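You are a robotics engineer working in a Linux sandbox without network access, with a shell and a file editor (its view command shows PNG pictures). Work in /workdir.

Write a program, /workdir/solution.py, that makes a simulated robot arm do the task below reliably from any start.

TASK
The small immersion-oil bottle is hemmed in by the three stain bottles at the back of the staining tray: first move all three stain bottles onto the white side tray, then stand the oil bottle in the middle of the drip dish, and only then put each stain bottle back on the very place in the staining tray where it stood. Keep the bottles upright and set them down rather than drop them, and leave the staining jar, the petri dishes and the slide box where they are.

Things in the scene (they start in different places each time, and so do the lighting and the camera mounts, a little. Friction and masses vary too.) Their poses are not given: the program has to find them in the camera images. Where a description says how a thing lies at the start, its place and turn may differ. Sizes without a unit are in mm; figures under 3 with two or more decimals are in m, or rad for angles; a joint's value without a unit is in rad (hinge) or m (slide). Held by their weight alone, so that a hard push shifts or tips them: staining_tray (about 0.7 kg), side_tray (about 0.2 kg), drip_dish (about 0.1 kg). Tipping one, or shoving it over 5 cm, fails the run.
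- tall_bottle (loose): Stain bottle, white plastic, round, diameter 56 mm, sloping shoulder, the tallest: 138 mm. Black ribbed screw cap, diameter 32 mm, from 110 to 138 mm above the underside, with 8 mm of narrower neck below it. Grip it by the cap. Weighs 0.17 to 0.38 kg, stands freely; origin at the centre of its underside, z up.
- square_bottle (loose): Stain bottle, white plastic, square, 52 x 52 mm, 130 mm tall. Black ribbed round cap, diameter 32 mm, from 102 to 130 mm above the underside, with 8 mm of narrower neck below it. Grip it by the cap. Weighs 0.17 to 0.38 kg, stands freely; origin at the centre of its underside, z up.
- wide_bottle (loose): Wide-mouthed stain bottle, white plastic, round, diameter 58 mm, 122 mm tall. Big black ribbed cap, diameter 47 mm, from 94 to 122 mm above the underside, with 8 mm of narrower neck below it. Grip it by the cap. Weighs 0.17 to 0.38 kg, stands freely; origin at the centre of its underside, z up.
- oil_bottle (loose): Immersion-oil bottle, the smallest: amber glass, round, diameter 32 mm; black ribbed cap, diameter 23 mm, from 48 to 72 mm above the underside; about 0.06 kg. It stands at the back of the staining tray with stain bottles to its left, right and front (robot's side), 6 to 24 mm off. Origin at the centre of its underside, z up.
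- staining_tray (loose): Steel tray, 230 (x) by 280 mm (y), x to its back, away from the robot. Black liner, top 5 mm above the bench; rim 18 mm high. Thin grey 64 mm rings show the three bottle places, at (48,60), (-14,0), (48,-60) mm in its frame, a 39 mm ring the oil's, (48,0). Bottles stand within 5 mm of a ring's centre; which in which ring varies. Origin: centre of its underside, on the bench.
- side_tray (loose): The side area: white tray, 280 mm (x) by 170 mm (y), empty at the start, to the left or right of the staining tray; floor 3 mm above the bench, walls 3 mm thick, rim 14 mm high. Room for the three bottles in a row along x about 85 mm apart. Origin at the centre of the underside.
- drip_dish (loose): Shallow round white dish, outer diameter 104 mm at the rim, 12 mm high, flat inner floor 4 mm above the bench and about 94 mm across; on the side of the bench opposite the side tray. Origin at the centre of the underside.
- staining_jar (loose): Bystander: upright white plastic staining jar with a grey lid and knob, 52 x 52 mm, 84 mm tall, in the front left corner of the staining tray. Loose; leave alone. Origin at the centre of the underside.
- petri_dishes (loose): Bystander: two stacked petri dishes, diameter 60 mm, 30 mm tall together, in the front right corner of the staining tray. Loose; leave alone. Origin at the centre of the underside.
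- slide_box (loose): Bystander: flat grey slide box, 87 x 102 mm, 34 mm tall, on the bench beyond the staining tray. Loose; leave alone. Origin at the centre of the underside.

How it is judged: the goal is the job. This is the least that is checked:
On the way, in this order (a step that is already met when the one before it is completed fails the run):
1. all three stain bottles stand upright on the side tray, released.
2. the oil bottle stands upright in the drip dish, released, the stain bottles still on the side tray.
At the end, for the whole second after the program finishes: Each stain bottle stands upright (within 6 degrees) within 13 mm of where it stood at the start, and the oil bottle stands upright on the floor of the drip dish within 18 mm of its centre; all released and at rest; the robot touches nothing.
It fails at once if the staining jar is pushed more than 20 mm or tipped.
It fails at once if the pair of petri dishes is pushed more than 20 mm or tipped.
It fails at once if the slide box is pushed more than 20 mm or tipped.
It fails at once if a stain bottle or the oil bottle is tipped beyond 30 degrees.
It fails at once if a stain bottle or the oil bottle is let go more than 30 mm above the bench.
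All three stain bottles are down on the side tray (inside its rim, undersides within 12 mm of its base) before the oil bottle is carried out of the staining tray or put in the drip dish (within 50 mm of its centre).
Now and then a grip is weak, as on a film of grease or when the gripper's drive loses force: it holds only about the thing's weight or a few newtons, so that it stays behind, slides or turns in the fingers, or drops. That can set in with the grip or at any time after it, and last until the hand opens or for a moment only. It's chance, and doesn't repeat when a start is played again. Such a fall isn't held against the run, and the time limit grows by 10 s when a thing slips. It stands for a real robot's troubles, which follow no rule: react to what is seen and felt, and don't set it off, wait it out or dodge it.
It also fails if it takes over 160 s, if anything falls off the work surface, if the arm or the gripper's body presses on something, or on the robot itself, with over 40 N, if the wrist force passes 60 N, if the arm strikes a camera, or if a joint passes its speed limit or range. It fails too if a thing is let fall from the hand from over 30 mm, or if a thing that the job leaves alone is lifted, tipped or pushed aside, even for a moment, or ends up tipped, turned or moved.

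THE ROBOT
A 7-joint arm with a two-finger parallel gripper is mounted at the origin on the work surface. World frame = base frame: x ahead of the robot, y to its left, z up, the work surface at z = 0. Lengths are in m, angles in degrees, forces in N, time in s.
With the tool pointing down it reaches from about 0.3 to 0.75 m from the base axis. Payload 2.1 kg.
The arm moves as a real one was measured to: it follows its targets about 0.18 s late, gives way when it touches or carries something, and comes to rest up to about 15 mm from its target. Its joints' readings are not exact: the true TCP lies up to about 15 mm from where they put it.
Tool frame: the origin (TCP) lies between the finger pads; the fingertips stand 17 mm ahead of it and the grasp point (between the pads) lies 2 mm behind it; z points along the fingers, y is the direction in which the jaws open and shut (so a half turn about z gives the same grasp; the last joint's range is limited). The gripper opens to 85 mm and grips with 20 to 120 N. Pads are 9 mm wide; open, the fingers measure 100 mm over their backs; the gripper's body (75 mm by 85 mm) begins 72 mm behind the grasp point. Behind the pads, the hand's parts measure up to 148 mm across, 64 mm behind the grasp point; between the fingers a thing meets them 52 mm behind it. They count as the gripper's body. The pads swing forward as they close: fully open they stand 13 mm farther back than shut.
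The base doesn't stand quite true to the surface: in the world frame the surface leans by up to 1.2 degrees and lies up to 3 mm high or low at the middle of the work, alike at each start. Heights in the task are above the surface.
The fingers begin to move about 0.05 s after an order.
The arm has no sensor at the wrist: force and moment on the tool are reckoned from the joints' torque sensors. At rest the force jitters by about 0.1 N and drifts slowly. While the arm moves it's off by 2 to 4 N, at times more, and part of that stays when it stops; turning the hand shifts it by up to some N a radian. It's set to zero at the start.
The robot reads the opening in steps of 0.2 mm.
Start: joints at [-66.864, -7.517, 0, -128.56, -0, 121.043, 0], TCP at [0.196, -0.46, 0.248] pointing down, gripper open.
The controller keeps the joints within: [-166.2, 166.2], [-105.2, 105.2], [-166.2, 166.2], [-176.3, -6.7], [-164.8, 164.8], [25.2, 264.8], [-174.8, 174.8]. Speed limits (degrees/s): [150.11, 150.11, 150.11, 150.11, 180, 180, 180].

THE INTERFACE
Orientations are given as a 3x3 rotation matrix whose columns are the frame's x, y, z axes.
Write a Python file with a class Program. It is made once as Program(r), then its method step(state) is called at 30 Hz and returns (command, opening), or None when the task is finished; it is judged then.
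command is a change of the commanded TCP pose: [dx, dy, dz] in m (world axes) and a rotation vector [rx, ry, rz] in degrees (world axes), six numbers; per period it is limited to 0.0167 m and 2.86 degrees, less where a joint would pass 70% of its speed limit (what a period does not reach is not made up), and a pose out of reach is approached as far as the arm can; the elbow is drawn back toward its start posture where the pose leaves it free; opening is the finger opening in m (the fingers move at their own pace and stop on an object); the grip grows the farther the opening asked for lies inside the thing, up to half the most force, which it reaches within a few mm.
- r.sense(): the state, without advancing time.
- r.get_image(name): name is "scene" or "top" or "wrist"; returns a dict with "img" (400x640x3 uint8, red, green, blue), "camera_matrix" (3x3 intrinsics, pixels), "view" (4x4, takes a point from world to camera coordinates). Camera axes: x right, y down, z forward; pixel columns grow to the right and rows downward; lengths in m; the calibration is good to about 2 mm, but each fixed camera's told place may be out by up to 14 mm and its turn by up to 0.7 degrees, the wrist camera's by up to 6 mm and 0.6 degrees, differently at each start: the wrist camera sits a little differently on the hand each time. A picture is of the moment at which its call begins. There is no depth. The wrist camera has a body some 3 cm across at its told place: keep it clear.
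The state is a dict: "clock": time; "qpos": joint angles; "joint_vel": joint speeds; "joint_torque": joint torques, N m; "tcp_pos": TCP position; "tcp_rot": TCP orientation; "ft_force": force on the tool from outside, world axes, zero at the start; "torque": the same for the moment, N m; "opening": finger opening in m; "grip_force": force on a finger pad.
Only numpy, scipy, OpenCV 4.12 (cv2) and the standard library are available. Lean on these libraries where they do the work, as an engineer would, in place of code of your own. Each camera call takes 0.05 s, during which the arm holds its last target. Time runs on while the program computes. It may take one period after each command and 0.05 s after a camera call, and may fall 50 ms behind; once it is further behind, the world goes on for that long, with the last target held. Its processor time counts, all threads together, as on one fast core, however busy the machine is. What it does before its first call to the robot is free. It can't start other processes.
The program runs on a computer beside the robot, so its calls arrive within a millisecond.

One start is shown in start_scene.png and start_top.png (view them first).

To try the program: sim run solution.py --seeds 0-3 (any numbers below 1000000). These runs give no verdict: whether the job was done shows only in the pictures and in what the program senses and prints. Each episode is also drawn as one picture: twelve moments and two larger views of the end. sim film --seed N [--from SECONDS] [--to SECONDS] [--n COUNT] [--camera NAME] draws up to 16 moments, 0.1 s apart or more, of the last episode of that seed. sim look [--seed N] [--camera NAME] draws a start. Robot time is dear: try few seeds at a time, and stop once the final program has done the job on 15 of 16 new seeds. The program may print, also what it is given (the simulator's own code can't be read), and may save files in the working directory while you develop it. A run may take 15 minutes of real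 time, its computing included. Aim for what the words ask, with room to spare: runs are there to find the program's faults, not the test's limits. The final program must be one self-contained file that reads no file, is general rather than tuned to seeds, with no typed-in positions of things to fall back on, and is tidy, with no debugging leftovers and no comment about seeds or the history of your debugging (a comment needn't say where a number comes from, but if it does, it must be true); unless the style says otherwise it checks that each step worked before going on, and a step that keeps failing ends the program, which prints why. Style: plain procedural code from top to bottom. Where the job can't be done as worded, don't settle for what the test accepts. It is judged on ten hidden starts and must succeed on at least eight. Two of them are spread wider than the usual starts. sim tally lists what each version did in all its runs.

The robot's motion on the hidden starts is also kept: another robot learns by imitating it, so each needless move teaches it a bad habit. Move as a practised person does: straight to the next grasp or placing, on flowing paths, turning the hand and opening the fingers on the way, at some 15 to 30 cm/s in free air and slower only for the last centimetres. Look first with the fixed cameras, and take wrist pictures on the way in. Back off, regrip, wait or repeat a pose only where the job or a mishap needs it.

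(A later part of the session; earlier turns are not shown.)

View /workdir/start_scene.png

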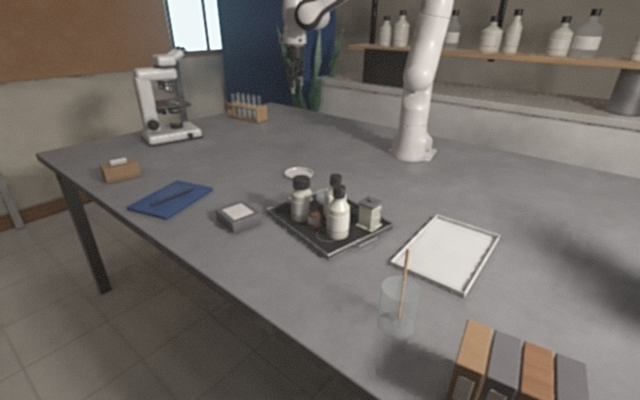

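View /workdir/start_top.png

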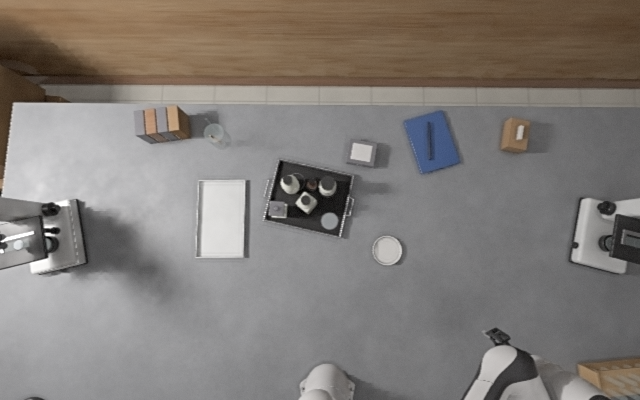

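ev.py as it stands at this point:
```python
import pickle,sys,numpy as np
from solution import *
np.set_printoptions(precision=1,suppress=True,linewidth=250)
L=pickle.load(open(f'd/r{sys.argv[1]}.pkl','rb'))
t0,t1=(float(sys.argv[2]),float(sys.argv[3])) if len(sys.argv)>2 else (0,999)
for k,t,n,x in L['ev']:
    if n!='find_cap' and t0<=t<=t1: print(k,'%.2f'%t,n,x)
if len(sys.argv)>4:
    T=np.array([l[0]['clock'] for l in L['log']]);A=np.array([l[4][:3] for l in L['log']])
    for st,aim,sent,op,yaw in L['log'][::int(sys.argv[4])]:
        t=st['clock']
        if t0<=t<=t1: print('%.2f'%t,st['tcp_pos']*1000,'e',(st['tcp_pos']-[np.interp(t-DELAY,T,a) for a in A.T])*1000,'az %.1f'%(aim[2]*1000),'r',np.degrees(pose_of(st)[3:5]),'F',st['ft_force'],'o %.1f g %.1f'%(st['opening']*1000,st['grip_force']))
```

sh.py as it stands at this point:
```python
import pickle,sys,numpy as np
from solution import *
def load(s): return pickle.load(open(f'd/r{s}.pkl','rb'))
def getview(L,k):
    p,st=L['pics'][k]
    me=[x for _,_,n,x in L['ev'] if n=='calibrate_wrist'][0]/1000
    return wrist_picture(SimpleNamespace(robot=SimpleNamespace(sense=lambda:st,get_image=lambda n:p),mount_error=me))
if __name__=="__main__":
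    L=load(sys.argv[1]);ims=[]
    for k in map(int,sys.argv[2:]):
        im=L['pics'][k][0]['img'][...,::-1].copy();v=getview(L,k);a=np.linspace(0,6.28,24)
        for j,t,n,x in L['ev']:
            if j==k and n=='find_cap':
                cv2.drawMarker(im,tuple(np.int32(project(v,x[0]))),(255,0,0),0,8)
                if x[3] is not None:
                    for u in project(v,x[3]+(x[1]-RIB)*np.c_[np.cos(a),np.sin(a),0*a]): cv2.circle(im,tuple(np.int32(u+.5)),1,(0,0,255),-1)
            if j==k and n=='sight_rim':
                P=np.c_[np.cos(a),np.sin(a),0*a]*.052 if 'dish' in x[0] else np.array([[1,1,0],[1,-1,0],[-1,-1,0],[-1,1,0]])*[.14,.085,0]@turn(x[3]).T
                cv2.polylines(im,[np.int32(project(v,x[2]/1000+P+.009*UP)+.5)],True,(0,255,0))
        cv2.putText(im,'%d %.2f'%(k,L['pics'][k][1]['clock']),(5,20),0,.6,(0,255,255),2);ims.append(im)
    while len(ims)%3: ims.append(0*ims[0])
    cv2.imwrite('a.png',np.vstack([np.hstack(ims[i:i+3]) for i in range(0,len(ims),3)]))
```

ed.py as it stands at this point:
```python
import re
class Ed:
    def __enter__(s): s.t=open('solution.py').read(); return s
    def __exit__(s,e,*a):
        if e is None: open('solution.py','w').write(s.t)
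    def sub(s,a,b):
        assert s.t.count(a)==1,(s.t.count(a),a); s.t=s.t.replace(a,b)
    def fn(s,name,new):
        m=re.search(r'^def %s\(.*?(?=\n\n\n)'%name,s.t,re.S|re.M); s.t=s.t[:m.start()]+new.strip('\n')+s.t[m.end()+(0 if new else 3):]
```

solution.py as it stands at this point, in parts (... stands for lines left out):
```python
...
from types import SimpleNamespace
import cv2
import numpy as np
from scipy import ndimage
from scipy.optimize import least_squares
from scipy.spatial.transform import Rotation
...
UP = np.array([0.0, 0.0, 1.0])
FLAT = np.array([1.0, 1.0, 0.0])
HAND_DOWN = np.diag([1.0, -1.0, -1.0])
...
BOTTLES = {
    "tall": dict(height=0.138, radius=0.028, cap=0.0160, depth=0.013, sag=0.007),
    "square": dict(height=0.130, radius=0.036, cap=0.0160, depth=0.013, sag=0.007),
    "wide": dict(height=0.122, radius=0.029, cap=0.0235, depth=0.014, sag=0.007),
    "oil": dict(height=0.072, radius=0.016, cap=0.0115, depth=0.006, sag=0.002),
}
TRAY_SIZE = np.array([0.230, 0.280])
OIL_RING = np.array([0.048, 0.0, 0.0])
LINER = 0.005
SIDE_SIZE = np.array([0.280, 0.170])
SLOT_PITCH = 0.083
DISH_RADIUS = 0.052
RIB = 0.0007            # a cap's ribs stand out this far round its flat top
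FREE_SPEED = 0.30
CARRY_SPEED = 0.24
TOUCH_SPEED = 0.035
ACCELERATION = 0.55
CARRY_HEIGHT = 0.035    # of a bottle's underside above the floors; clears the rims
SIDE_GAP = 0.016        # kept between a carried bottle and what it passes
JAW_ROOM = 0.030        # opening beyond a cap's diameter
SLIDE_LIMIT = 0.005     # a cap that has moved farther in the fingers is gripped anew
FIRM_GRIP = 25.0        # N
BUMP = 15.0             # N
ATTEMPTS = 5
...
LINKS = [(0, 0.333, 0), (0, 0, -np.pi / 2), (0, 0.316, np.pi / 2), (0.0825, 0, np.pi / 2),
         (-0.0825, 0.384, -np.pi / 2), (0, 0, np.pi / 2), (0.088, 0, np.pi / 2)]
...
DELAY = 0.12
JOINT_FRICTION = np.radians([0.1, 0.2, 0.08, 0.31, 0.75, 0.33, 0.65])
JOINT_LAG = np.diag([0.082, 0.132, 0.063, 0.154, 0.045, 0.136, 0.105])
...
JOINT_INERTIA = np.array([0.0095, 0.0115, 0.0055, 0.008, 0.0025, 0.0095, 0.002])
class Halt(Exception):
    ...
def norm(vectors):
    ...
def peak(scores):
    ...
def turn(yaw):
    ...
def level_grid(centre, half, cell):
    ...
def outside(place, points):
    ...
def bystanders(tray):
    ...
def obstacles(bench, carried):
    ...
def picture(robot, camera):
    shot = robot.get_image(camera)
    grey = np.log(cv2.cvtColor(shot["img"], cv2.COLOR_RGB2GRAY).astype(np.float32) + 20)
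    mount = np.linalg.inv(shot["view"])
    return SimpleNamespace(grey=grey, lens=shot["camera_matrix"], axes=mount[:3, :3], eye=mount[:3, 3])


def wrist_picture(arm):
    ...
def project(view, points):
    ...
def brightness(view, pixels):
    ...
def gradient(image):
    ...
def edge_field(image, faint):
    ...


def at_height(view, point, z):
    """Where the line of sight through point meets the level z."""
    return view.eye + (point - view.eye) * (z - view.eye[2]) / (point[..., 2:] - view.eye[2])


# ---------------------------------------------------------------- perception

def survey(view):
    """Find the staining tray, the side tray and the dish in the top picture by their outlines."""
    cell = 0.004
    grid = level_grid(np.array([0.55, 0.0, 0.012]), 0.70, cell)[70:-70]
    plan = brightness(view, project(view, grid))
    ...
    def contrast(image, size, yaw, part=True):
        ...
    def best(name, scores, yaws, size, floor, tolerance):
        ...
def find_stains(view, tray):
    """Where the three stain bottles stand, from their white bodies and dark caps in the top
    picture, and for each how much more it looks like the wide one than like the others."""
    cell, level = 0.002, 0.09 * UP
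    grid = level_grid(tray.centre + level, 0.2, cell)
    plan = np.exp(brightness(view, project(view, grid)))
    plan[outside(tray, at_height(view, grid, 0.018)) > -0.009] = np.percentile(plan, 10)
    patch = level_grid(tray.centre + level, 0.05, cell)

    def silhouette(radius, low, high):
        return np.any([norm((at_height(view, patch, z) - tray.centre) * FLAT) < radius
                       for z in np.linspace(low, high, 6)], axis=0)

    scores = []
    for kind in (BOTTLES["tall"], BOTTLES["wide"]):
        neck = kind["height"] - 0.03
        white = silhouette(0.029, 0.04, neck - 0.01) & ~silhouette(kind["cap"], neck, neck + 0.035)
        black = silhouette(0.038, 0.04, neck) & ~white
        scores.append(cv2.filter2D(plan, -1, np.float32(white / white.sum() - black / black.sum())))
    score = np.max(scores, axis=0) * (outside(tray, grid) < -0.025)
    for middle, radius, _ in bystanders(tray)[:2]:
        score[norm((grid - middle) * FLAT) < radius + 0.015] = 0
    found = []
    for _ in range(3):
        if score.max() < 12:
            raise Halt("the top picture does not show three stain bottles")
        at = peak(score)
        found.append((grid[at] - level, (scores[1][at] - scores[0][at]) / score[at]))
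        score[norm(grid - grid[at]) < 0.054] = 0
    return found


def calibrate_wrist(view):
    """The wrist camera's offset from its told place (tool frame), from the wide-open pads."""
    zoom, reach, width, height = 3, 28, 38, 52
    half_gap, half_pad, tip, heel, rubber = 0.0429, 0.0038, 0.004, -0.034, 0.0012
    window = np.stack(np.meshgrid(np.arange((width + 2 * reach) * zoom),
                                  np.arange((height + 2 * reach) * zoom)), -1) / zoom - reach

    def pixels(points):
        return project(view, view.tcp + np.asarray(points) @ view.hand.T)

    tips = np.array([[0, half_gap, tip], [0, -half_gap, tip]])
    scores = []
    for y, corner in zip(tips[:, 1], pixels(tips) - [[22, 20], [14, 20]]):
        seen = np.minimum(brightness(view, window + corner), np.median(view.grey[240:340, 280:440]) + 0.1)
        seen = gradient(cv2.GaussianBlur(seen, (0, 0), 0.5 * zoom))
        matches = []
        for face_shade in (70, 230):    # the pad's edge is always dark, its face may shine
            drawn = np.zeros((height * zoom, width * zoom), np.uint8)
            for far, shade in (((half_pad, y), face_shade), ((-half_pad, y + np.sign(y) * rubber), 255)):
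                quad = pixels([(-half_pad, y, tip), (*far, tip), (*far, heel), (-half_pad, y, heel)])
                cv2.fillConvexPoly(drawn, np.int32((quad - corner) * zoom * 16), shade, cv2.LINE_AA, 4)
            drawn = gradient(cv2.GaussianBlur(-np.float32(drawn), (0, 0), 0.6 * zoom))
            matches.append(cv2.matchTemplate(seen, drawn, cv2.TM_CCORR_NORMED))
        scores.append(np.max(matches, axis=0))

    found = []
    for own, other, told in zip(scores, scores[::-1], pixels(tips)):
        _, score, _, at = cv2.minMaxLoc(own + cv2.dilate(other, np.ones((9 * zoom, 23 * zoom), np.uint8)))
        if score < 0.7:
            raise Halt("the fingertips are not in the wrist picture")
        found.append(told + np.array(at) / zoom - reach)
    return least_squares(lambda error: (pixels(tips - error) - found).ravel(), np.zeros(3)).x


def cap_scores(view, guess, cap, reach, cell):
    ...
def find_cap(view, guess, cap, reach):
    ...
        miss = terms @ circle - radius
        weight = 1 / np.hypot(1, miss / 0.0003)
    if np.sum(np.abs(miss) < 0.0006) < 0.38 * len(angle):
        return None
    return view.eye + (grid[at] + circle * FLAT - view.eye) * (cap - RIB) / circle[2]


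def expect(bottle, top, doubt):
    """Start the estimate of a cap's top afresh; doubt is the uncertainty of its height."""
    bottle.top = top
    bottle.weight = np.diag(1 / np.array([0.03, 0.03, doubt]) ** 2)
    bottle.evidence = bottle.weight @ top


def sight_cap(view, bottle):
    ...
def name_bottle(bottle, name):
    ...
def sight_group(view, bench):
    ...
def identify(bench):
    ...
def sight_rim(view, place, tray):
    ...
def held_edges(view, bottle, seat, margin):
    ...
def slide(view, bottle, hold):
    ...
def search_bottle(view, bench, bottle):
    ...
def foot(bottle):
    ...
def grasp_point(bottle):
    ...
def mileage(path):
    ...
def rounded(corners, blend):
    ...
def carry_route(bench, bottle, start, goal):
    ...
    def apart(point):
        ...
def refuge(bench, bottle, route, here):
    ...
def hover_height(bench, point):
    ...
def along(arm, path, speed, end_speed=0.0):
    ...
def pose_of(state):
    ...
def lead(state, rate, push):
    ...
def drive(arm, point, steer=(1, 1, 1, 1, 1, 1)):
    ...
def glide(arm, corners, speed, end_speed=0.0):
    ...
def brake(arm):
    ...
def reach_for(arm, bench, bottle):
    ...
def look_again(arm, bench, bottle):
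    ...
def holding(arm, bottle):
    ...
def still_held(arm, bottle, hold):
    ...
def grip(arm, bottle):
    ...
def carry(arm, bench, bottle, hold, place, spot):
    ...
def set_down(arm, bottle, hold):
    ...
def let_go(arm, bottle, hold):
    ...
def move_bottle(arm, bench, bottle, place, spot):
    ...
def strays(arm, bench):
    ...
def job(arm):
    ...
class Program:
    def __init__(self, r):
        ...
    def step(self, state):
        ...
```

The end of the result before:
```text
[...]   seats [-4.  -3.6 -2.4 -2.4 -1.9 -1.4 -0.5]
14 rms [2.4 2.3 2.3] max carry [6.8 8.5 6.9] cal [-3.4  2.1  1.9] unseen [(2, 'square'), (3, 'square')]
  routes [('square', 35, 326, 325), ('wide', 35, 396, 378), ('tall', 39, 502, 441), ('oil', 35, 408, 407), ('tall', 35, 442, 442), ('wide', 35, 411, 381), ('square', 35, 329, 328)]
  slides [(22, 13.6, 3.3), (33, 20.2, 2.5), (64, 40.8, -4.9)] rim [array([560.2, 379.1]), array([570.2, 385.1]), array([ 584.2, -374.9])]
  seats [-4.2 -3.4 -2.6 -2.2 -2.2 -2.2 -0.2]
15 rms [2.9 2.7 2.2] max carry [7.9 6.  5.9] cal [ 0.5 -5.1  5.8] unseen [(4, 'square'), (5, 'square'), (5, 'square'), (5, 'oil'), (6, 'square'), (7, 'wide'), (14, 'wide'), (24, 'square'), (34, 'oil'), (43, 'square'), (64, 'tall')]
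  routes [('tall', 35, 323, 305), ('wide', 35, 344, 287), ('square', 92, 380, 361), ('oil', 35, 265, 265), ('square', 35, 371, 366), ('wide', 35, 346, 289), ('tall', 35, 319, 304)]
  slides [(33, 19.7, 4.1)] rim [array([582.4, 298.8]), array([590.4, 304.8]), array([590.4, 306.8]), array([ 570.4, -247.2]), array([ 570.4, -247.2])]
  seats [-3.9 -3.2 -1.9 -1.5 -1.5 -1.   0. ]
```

```bash
cd /workdir; python3 ev.py 11 | grep oil; python3 ev.py 15 0 6; python3 sh.py 11 3 5 6 14 34 35 36 37 75; cp a.png b.png; python3 sh.py 15 2 3 4 5 6 7 8 34 64; sim tally | tail -8
```

View /workdir/b.png

View /workdir/a.png

```text
2 2.77 sight_cap ('oil', False, array([487., 110.,  77.]))
3 3.08 sight_cap ('oil', False, array([487., 110.,  77.]))
4 3.40 sight_cap ('oil', False, array([487., 110.,  77.]))
5 3.55 sight_cap ('oil', False, array([487., 110.,  77.]))
6 3.77 sight_cap ('oil', False, array([487., 110.,  77.]))
6 3.77 identify [array([436.4, 116.1,   6.7]), array([412.4, 464.1,   4.7]), array([ 624.4, -331.9,    5.7]), ('wide', array([494.9, 177.4,   9.4])), ('tall', array([423.7, 116.9,   6.6])), ('square', array([468.6,  34.1,   4.1])), ('oil', array([487., 110.,   5.]))]
13 8.92 sight_cap ('oil', False, array([487., 110.,  77.]))
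14 9.30 sight_cap ('oil', False, array([487., 110.,  77.]))
15 9.52 sight_cap ('oil', True, array([484.2, 106.6,  81. ]))
35 22.15 sight_cap ('oil', False, array([484.2, 106.6,  81. ]))
36 22.53 sight_cap ('oil', False, array([484.2, 106.6,  81. ]))
37 22.72 sight_cap ('oil', True, array([484.8, 105.3,  74.2]))
38 23.47 carry_route ('oil', 35, 465, 460)
0 0.00 survey [(array([618.,  28.,   5.]), -12.0), (array([574., 312.,   3.]), -1.5), (array([ 558., -228.,    4.]), 0.0)]
1 0.53 calibrate_wrist [ 0.5 -5.1  5.8]
2 2.88 sight_group [array([618.,  28.,   5.]), array([574., 312.,   3.]), array([ 558., -228.,    4.])]
3 2.97 sight_group [array([618.,  28.,   5.]), array([574., 312.,   3.]), array([ 558., -228.,    4.])]
4 3.05 sight_cap ('square', False, array([698.3,  67.6, 135. ]))
4 3.05 sight_cap ('wide', True, array([596.2,  19.2, 126.6]))
4 3.05 sight_cap ('square', True, array([665.7, -57.9, 132.3]))
4 3.05 sight_cap ('oil', True, array([682.4,  -0.5,  72.8]))
4 3.05 sight_group [array([632.3,  15.6,   5. ]), array([588.2, 299.6,   3. ]), array([ 572.2, -240.4,    4. ])]
5 3.48 sight_cap ('square', False, array([698.3,  67.6, 135. ]))
5 3.48 sight_cap ('wide', True, array([594.4,  18.7, 129.9]))
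5 3.48 sight_cap ('square', False, array([665.7, -57.9, 132.3]))
5 3.48 sight_cap ('oil', False, array([682.4,  -0.5,  72.8]))
6 3.66 sight_cap ('square', True, array([696.7,  67. , 140.4]))
6 3.66 sight_cap ('wide', True, array([594.7,  19.7, 127. ]))
6 3.66 sight_cap ('square', False, array([665.7, -57.9, 132.3]))
6 3.66 sight_cap ('oil', True, array([678. ,  -1.3,  75.4]))
7 3.88 sight_cap ('square', True, array([694.5,  66.1, 140.8]))
7 3.88 sight_cap ('wide', False, array([594.7,  19.7, 127. ]))
7 3.88 sight_cap ('square', True, array([660. , -55.4, 136.2]))
7 3.88 sight_cap ('oil', True, array([675.9,  -1.6,  77.1]))
7 3.88 identify [array([626.4,  14.8,   4.6]), array([582.4, 298.8,   2.6]), array([ 566.4, -241.2,    3.6]), ('tall', array([694.5,  66.1,   2.8])), ('wide', array([594.7,  19.7,   5. ])), ('square', array([660. , -55.4,   6.2])), ('oil', array([675.9,  -1.6,   5.1]))]
8 5.03 carry_route ('tall', 35, 323, 305)
9 5.41 slide (array([ -1. ,   0. , -10.8]), -0.0)
10 5.83 slide (array([ -1. ,   0. , -10.8]), -0.0)
10 5.83 sight_rim ('side tray', np.float64(0.20866561121410793), array([582.4, 298.8,   2.6]), np.float64(-0.026179938779914945))
version 2, p0.py: 16 runs, on seeds 0-15; peak wrist force 0 N, highest fall 0 mm, largest shift of a thing to be left alone 0 mm
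version 3, probe.py: 1 runs, on seeds 0; peak wrist force 1 N, highest fall 0 mm, largest shift of a thing to be left alone 0 mm
version 4, dev.py: 1 runs, on seeds 0; peak wrist force 2 N, highest fall 0 mm, largest shift of a thing to be left alone 1 mm
version 5, dev.py: 1 runs, on seeds 0; peak wrist force 8 N, highest fall 0 mm, largest shift of a thing to be left alone 6 mm
version 6, dev.py: 3 runs, on seeds 1-3; peak wrist force 10 N, highest fall 0 mm, largest shift of a thing to be left alone 5 mm
version 7, dev.py: 6 runs, on seeds 4-9; peak wrist force 11 N, highest fall 0 mm, largest shift of a thing to be left alone 6 mm
version 8, dev.py: 6 runs, on seeds 10-15; peak wrist force 14 N, highest fall 0 mm, largest shift of a thing to be left alone 5 mm
The program as it stands hasn't run.
```

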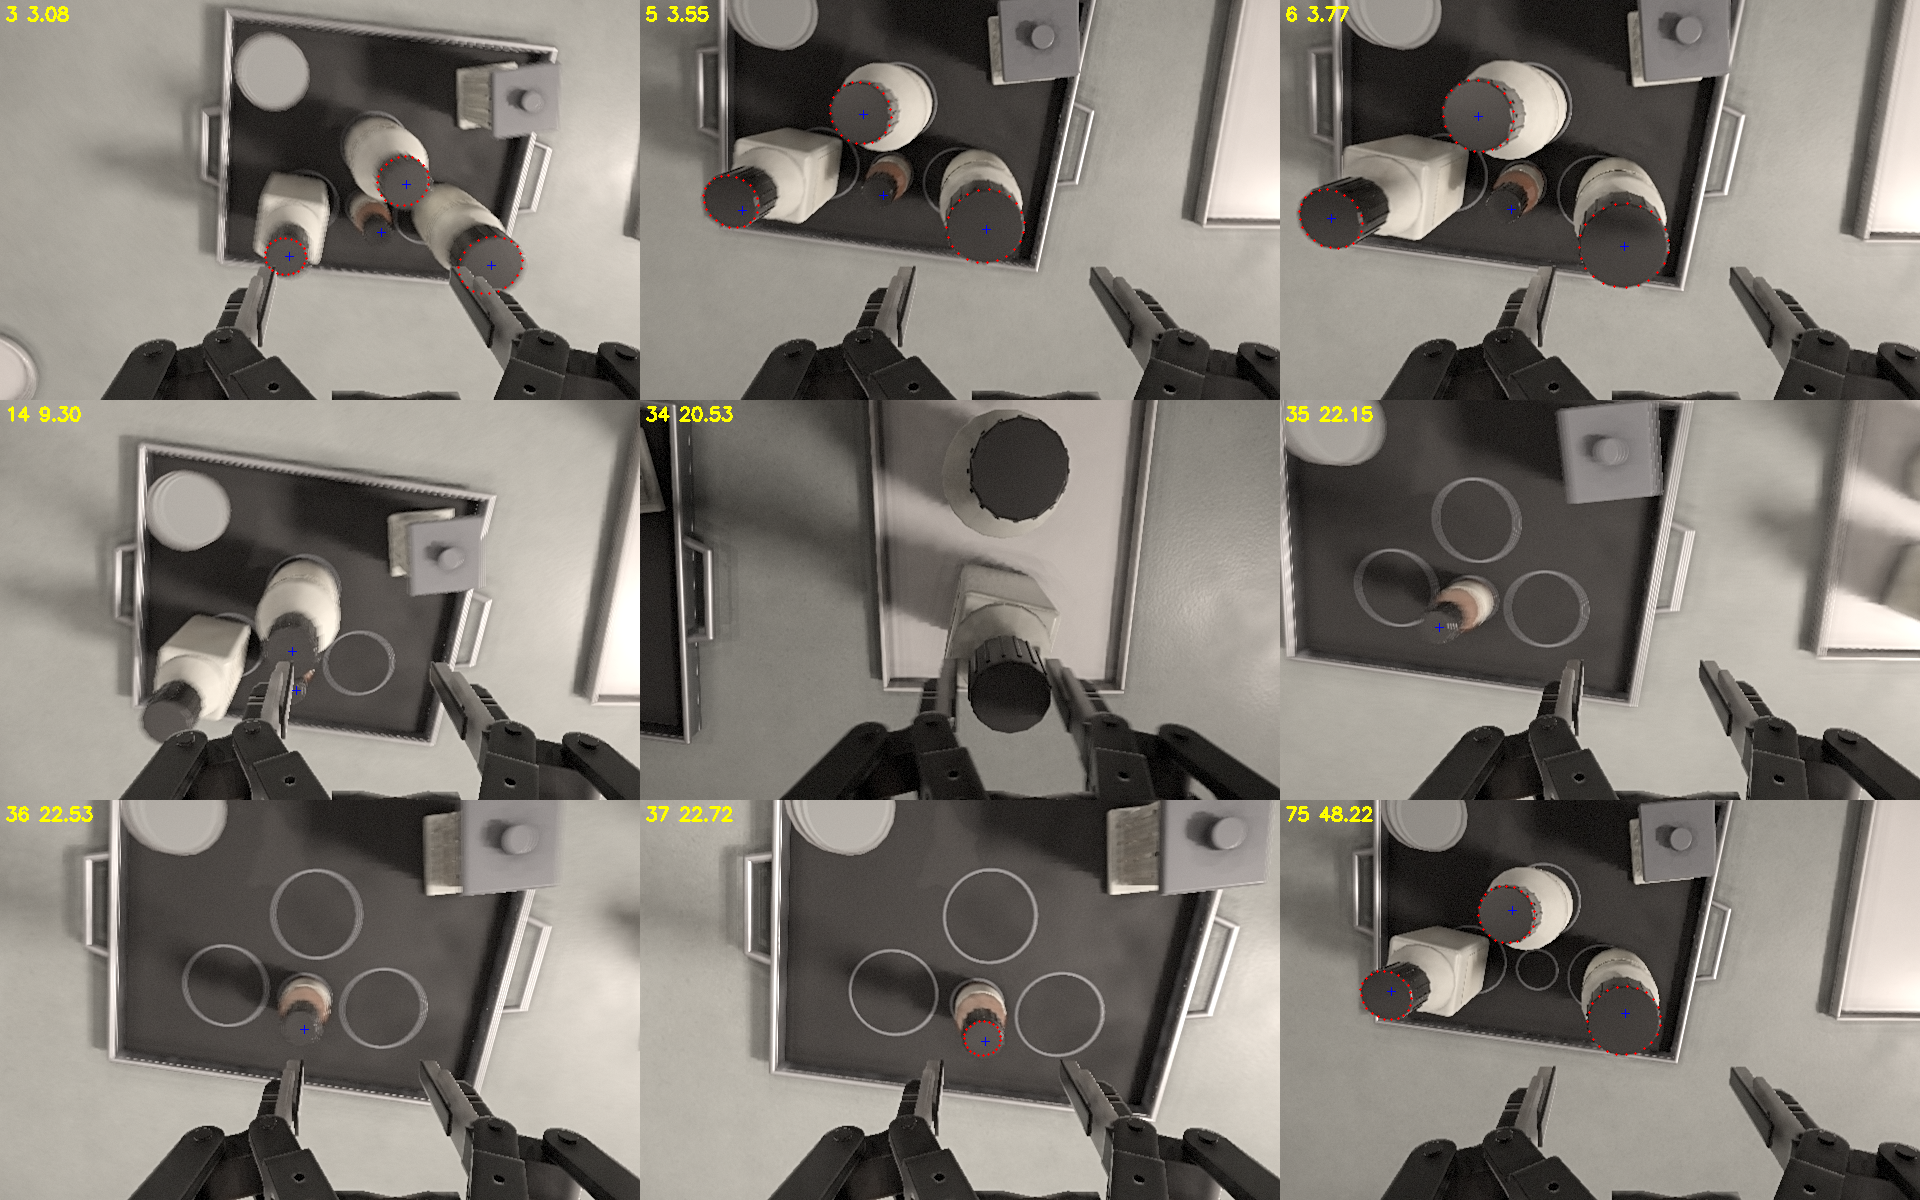

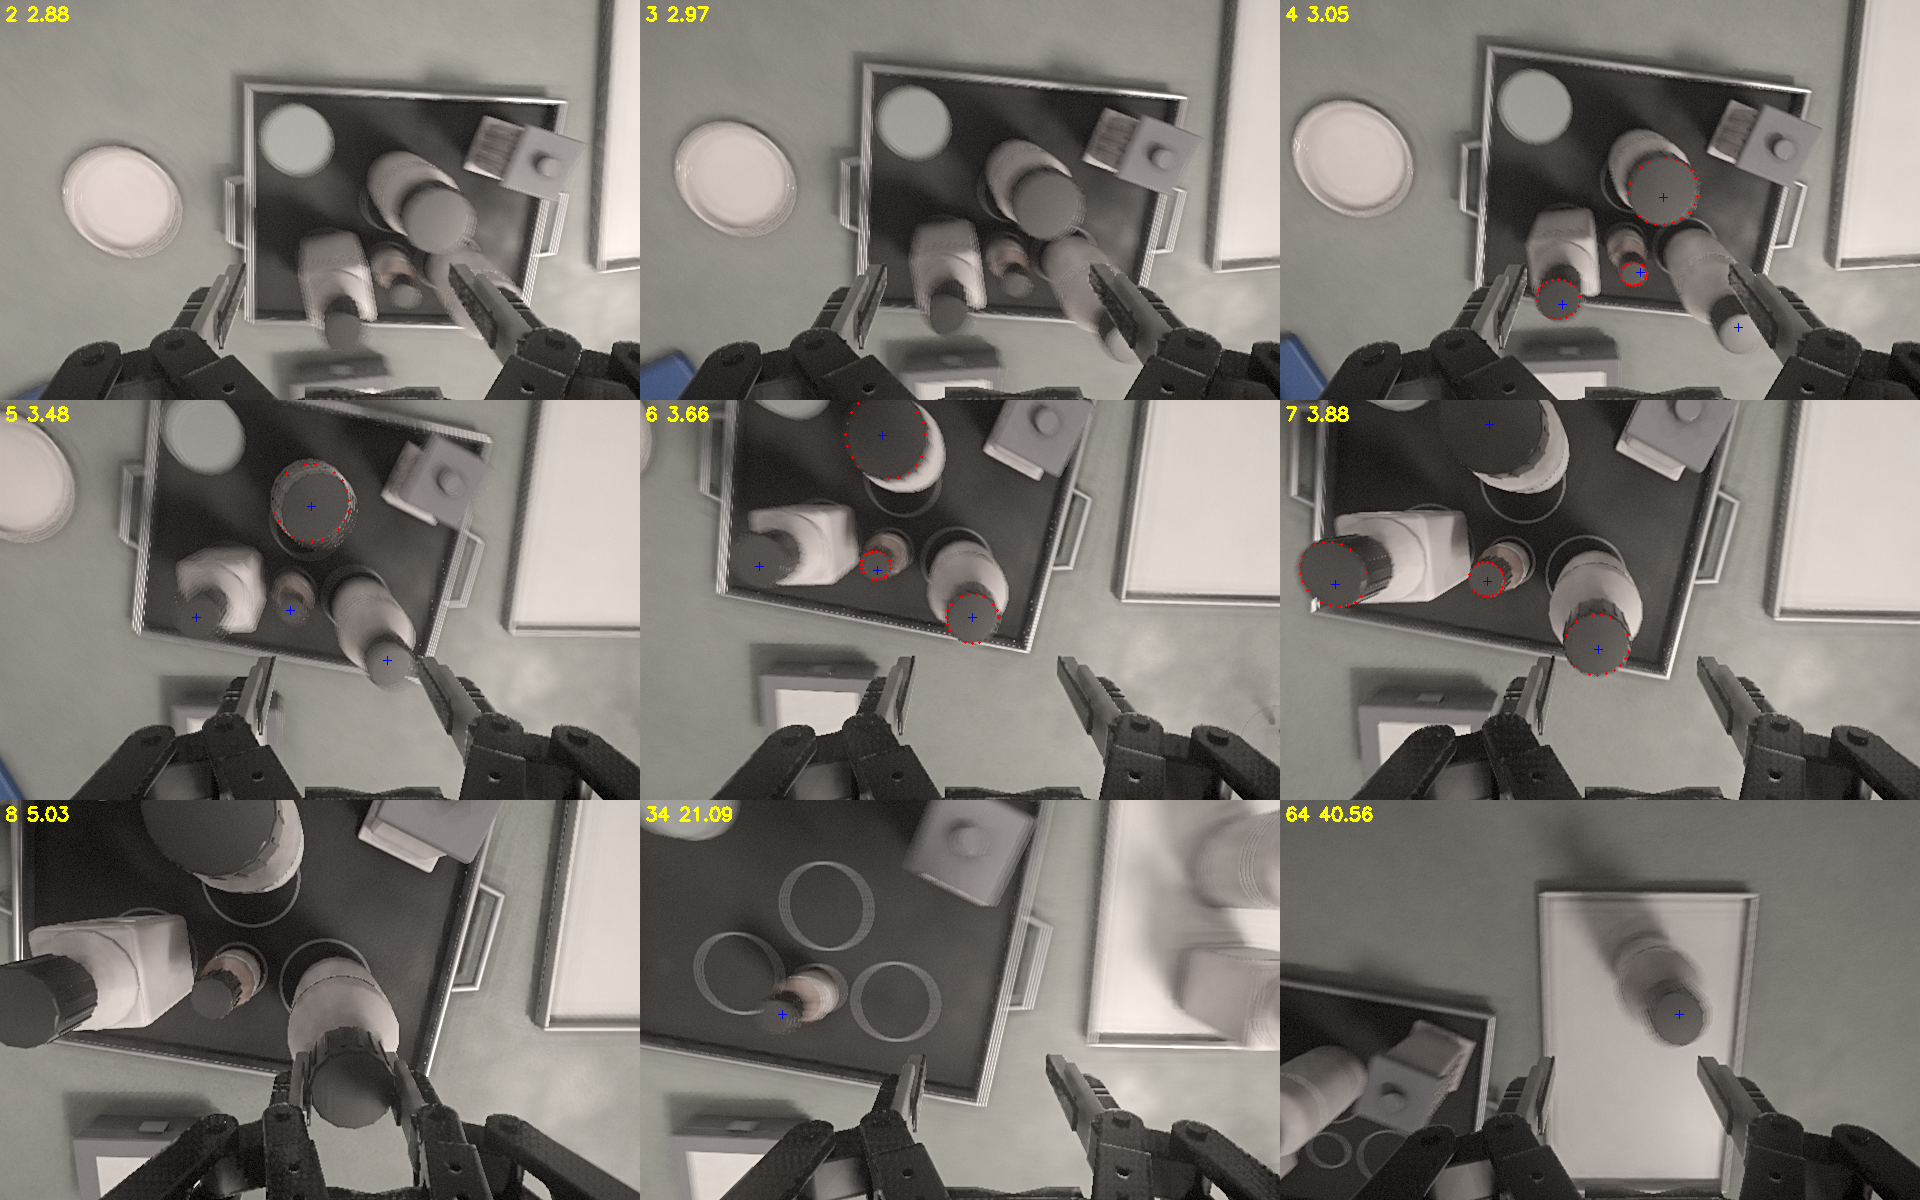

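```bash
cd /workdir; cat > t8.py <<'E'
from sh import *
ims=[]
for s in (0,1,2,3,4,5,6,7,8,9,10,11,12,13,14,15):
    L=load(s);a=pickle.load(open(f'd/s{s}.pkl','rb'))['scene'];b=L['pics'][-1][0]
    v=picture(SimpleNamespace(get_image=lambda n:a),'');c=project(v,[x for _,_,n,x in L['ev'] if n=='survey'][0][0][0]/1000+.04*UP)
    g=[cv2.resize(cv2.getRectSubPix(cv2.cvtColor(p['img'],cv2.COLOR_RGB2GRAY),(160,100),tuple(c)),None,fx=3,fy=3,interpolation=cv2.INTER_CUBIC) for p in(a,b)]
    ims.append(np.dstack([g[0],g[0],g[1]]))
cv2.imwrite('a.png',np.vstack([np.hstack(ims[i:i+4]) for i in(0,4,8,12)]))
np.set_printoptions(precision=1,suppress=True,linewidth=250)
for s in range(1,16):
    L=load(s);home={};last={};fin={}
    for k,t,n,x in L['ev']:
        if n=='identify': last={a:b for a,b in x[3:]}
        if n=='sight_cap' and x[1]: last[x[0]]=x[2]
        if n=='carry_route': home.setdefault(x[0],last[x[0]])
    print(s,[(n,(last[n]-home[n])[:2]) for n in home if n!='oil'])
E
python3 t8.py
```

View /workdir/a.png

```text
1 [('wide', array([2.4, 0.3])), ('tall', array([-2.2, -6.3])), ('square', array([-4.2, -6.2]))]
2 [('tall', array([ 0.4, -2.2])), ('wide', array([ 1.4, -3. ])), ('square', array([-2.1, -4.7]))]
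3 [('wide', array([ 1.5, -4.6])), ('square', array([ 1.5, -1.2])), ('tall', array([ 2.2, -1.4]))]
4 [('wide', array([3.3, 0.7])), ('tall', array([0.6, 0.3])), ('square', array([ 1.6, -2.3]))]
5 [('tall', array([-1.4, -3.7])), ('square', array([ 1.8, -2.3])), ('wide', array([ 4.2, -2.7]))]
6 [('square', array([1.3, 0.7])), ('wide', array([ 1.4, -2.4])), ('tall', array([-3.5, -5.5]))]
7 [('tall', array([ 3.6, -2.8])), ('square', array([ 3.4, -2.3])), ('wide', array([ 2.6, -0.8]))]
8 [('wide', array([ 6.5, -1.1])), ('tall', array([3.5, 0. ])), ('square', array([0.8, 2.2]))]
9 [('wide', array([4. , 2.7])), ('tall', array([ 2.1, -2.4])), ('square', array([-1.4, -0.5]))]
10 [('wide', array([1. , 0.7])), ('square', array([ 0.1, -2.3])), ('tall', array([-2.5, -2.9]))]
11 [('wide', array([ 4. , -1.7])), ('tall', array([ 2.6, -3.5])), ('square', array([ 1.2, -3.2]))]
12 [('tall', array([ 4.5, -1.3])), ('square', array([ 2.8, -0.4])), ('wide', array([ 0.7, -0.3]))]
13 [('square', array([ 2.3, -1.8])), ('wide', array([ 2.6, -0.8])), ('tall', array([-0.5,  1.7]))]
14 [('square', array([ 4.1, -2.1])), ('wide', array([ 2.8, -2.6])), ('tall', array([ 2.4, -1.6]))]
15 [('tall', array([ 4.4, -1. ])), ('wide', array([2. , 0.4])), ('square', array([ 2.6, -1.3]))]
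```

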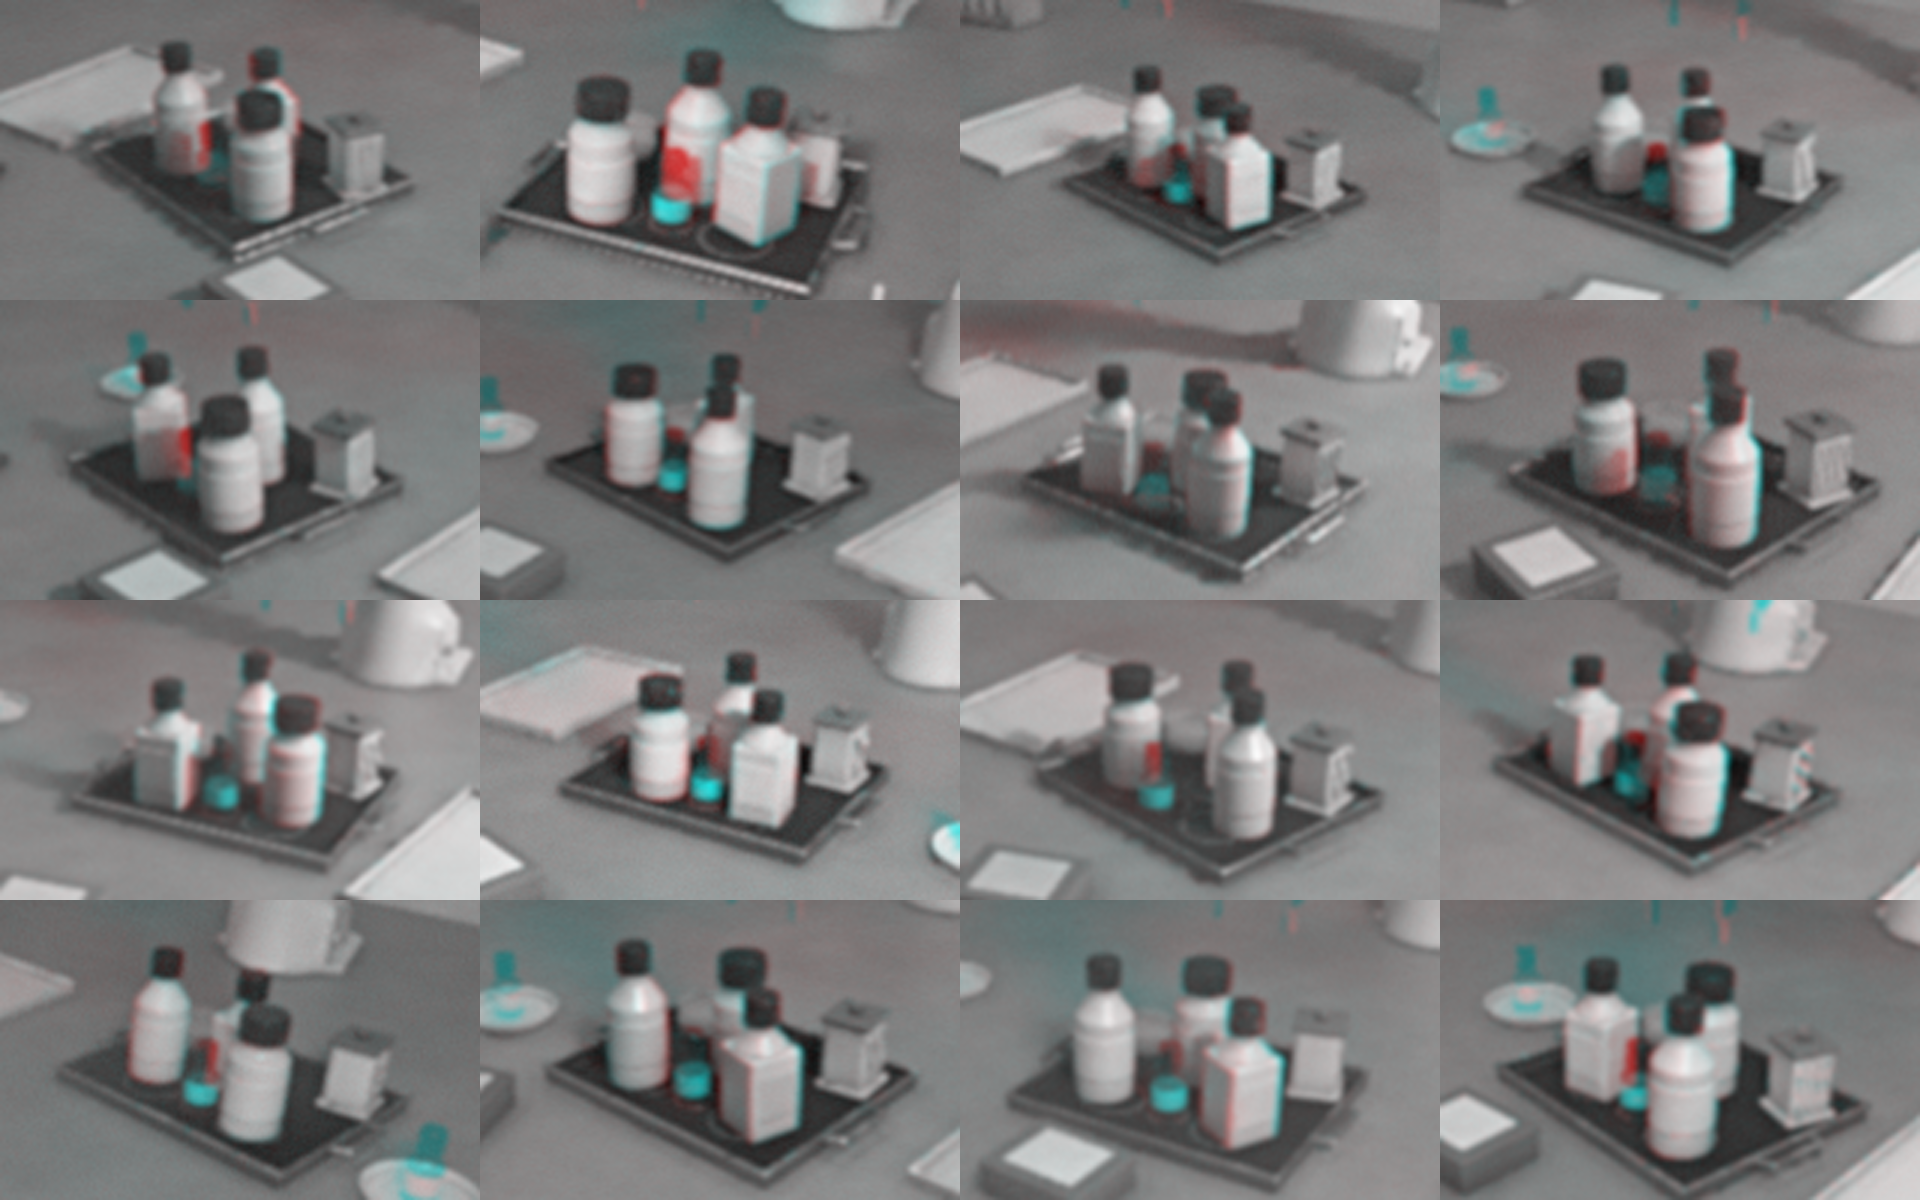

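```bash
cd /workdir; python3 - <<'E'
from ed import Ed
with Ed() as e:
    e.sub("""return SimpleNamespace(grey=grey, lens=shot["camera_matrix"], axes=mount[:3, :3], eye=mount[:3, 3])""","""return SimpleNamespace(colour=shot["img"], grey=grey, lens=shot["camera_matrix"],
                           axes=mount[:3, :3], eye=mount[:3, 3])""")
    a=e.t.index("\n    def silhouette(");b=e.t.index("    scores = []\n    for kind")
    e.t=e.t[:a]+e.t[b:]
    e.sub("""        white = silhouette(0.029, 0.04, neck - 0.01) & ~silhouette(kind["cap"], neck, neck + 0.035)
        black = silhouette(0.038, 0.04, neck) & ~white
""","""        white = (silhouette(view, patch, tray.centre, 0.029, 0.035, neck - 0.015)
                 & ~silhouette(view, patch, tray.centre, kind["cap"], neck - 0.005, kind["height"]))
        black = silhouette(view, patch, tray.centre, 0.038, 0.035, neck - 0.005) & ~white
""")
    e.sub("# ---------------------------------------------------------------- perception",'''def silhouette(view, points, base, radius, low, high):
    """Which points are in line of sight with an upright cylinder from low to high above base."""
    return np.any([norm((at_height(view, points, base[2] + z) - base) * FLAT) < radius
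                   for z in np.linspace(low, high, 6)], axis=0)


# ---------------------------------------------------------------- perception''')
    e.sub("def expect(",'''def find_amber(view, oil, reach):
    """The oil bottle's top as judged from its amber shoulder; None if unseen."""
    cell, n = 0.001, 26
    shoulder = oil.top - 0.032 * UP
    grid, patch = level_grid(shoulder, reach + n * cell, cell), level_grid(shoulder, n * cell, cell)
    red, green, _ = cv2.split(np.float32(cv2.remap(view.colour, np.float32(project(view, grid)), None,
                                                   cv2.INTER_LINEAR)))
    redness = (red - green) / (red + green + 20)
    amber = np.clip(redness - np.median(redness), 0.03, 0.08)
    model = (silhouette(view, patch, foot(oil), oil.radius, 0.028, 0.040)
             & ~silhouette(view, patch, foot(oil), oil.cap, 0.048, oil.height))
    score = cv2.matchTemplate(amber, np.float32(model), cv2.TM_CCOEFF_NORMED)
    return grid[n:-n, n:-n][peak(score)] + oil.top - shoulder if score.max() > 0.65 else None


def expect(''')
E
cat > t9.py <<'E'
from sh import *
import time
np.set_printoptions(precision=1,suppress=True,linewidth=250)
for s in range(1,16):
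    L=load(s);o=[]
    for k,t,n,x in L['ev']:
        if n=='sight_cap' and x[0]=='oil':
            b=SimpleNamespace(top=x[2]/1000,**BOTTLES['oil']);v=getview(L,k);t=time.time();r=find_amber(v,b,.028);t=time.time()-t;o.append(('' if x[1] else '*')+str(None if r is None else np.int32(np.round((r-b.top)[:2]*1000))))
    sv=[x for _,_,n,x in L['ev'] if n=='survey'][0];c=[x for _,_,n,x in L['ev'] if n=='identify'][0][0]/1000
    g=c+turn(np.radians(sv[0][1]))@[-.072,-.097,.03];F=[]
    for k in range(2,len(L['pics'])-2):
        v=getview(L,k);u=project(v,g)
        if 60<u[0]<580 and 40<u[1]<200:
            r=find_cap(v,g,.0307,.014)
            if r is not None: F.append((L['pics'][k][1]['clock'],*at_height(v,r,g[2])[:2]*1000))
    F=np.array(F);print(s,' '.join(o),'%.3f'%t,'\n     petri',F[0],F[-1]-F[0])
E
python3 t9.py
```

```text
1 [2 1] [1 1] [2 1] [2 2] [2 1] [2 0] 51.683 
     petri [  3.1 543.7   7.6] [46.3 -1.3 -3.3]
2 [3 2] [2 1] [2 1] [2 2] [2 1] [2 0] 47.100 
     petri [   2.2  373.6 -210.6] [44.9  0.9 -0.5]
3 *[ 6 -1] [3 1] *[ 2 -1] [ 2 -1] [ 2 -3] [3 0] [3 0] 47.525 
     petri [   2.3  440.6 -227.2] [45.3  6.6  4.3]
4 *[0 1] [4 0] [ 2 -1] [ 2 -2] [ 2 -3] [ 2 -1] [3 0] 47.083 
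     petri [   2.5  546.  -202.5] [37.8  3.   5.6]
5 [4 0] None None [ 1 -1] None [ 3 -1] None 46.283 
     petri [   2.4  421.6 -180.1] [37.3  1.2  6. ]
6 [3 2] [2 2] [2 2] [2 3] [2 1] [2 0] [1 0] [1 0] [2 0] [2 0] 50.233 
     petri [  2.7 414.  -57.5] [45.2 -2.7 -1.1]
7 [4 1] [3 1] [ 2 -1] [ 2 -1] [ 2 -1] [ 2 -1] [2 0] 46.683 
     petri [  2.8 481.4 -44.1] [37.7  1.3  7.8]
8 [4 2] [3 1] [3 0] *[2 0] [ 2 -2] [ 2 -1] [3 0] 43.058 
     petri [  2.7 427.7 -65.3] [40.4  2.6  4.9]
9 [1 1] [1 1] [1 1] [2 2] [2 1] [1 0] 47.533 
     petri [   2.6  442.3 -118.4] [42.8 -0.9 -2.7]
10 [3 1] [3 1] [3 2] [3 3] [2 0] [2 0] 44.392 
     petri [   2.6  464.5 -102.3] [41.8  2.7  1.5]
11 *[3 1] *[ 4 -2] *[ 1 -4] *[ 0 -6] *[-1 -6] *[ 8 -7] *None None *[ 2 -5] *[ 2 -3] [3 1] 48.217 
     petri [  2.8 348.9  33.3] [38.5 -1.2  5.2]
12 [3 2] [2 1] [2 1] [3 2] [2 0] [2 0] 46.133 
     petri [  2.9 343.2  52.2] [43.3  2.1  2.7]
13 [3 0] [3 0] [ 3 -1] [2 0] [ 2 -1] [ 2 -2] [ 2 -1] [2 0] 46.667 
     petri [  3.  550.2 -39.4] [36.8  1.2  5.1]
14 [4 0] [ 4 -1] [ 3 -1] [ 3 -2] [ 3 -2] [ 2 -2] [ 3 -1] [2 0] 47.700 
     petri [  2.9 558.7 -80.5] [44.9  4.5  2.6]
15 None *None None None *None None None 45.958 
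     petri [  2.9 539.8 -70.6] [35.9 -3.5  5.4]
```

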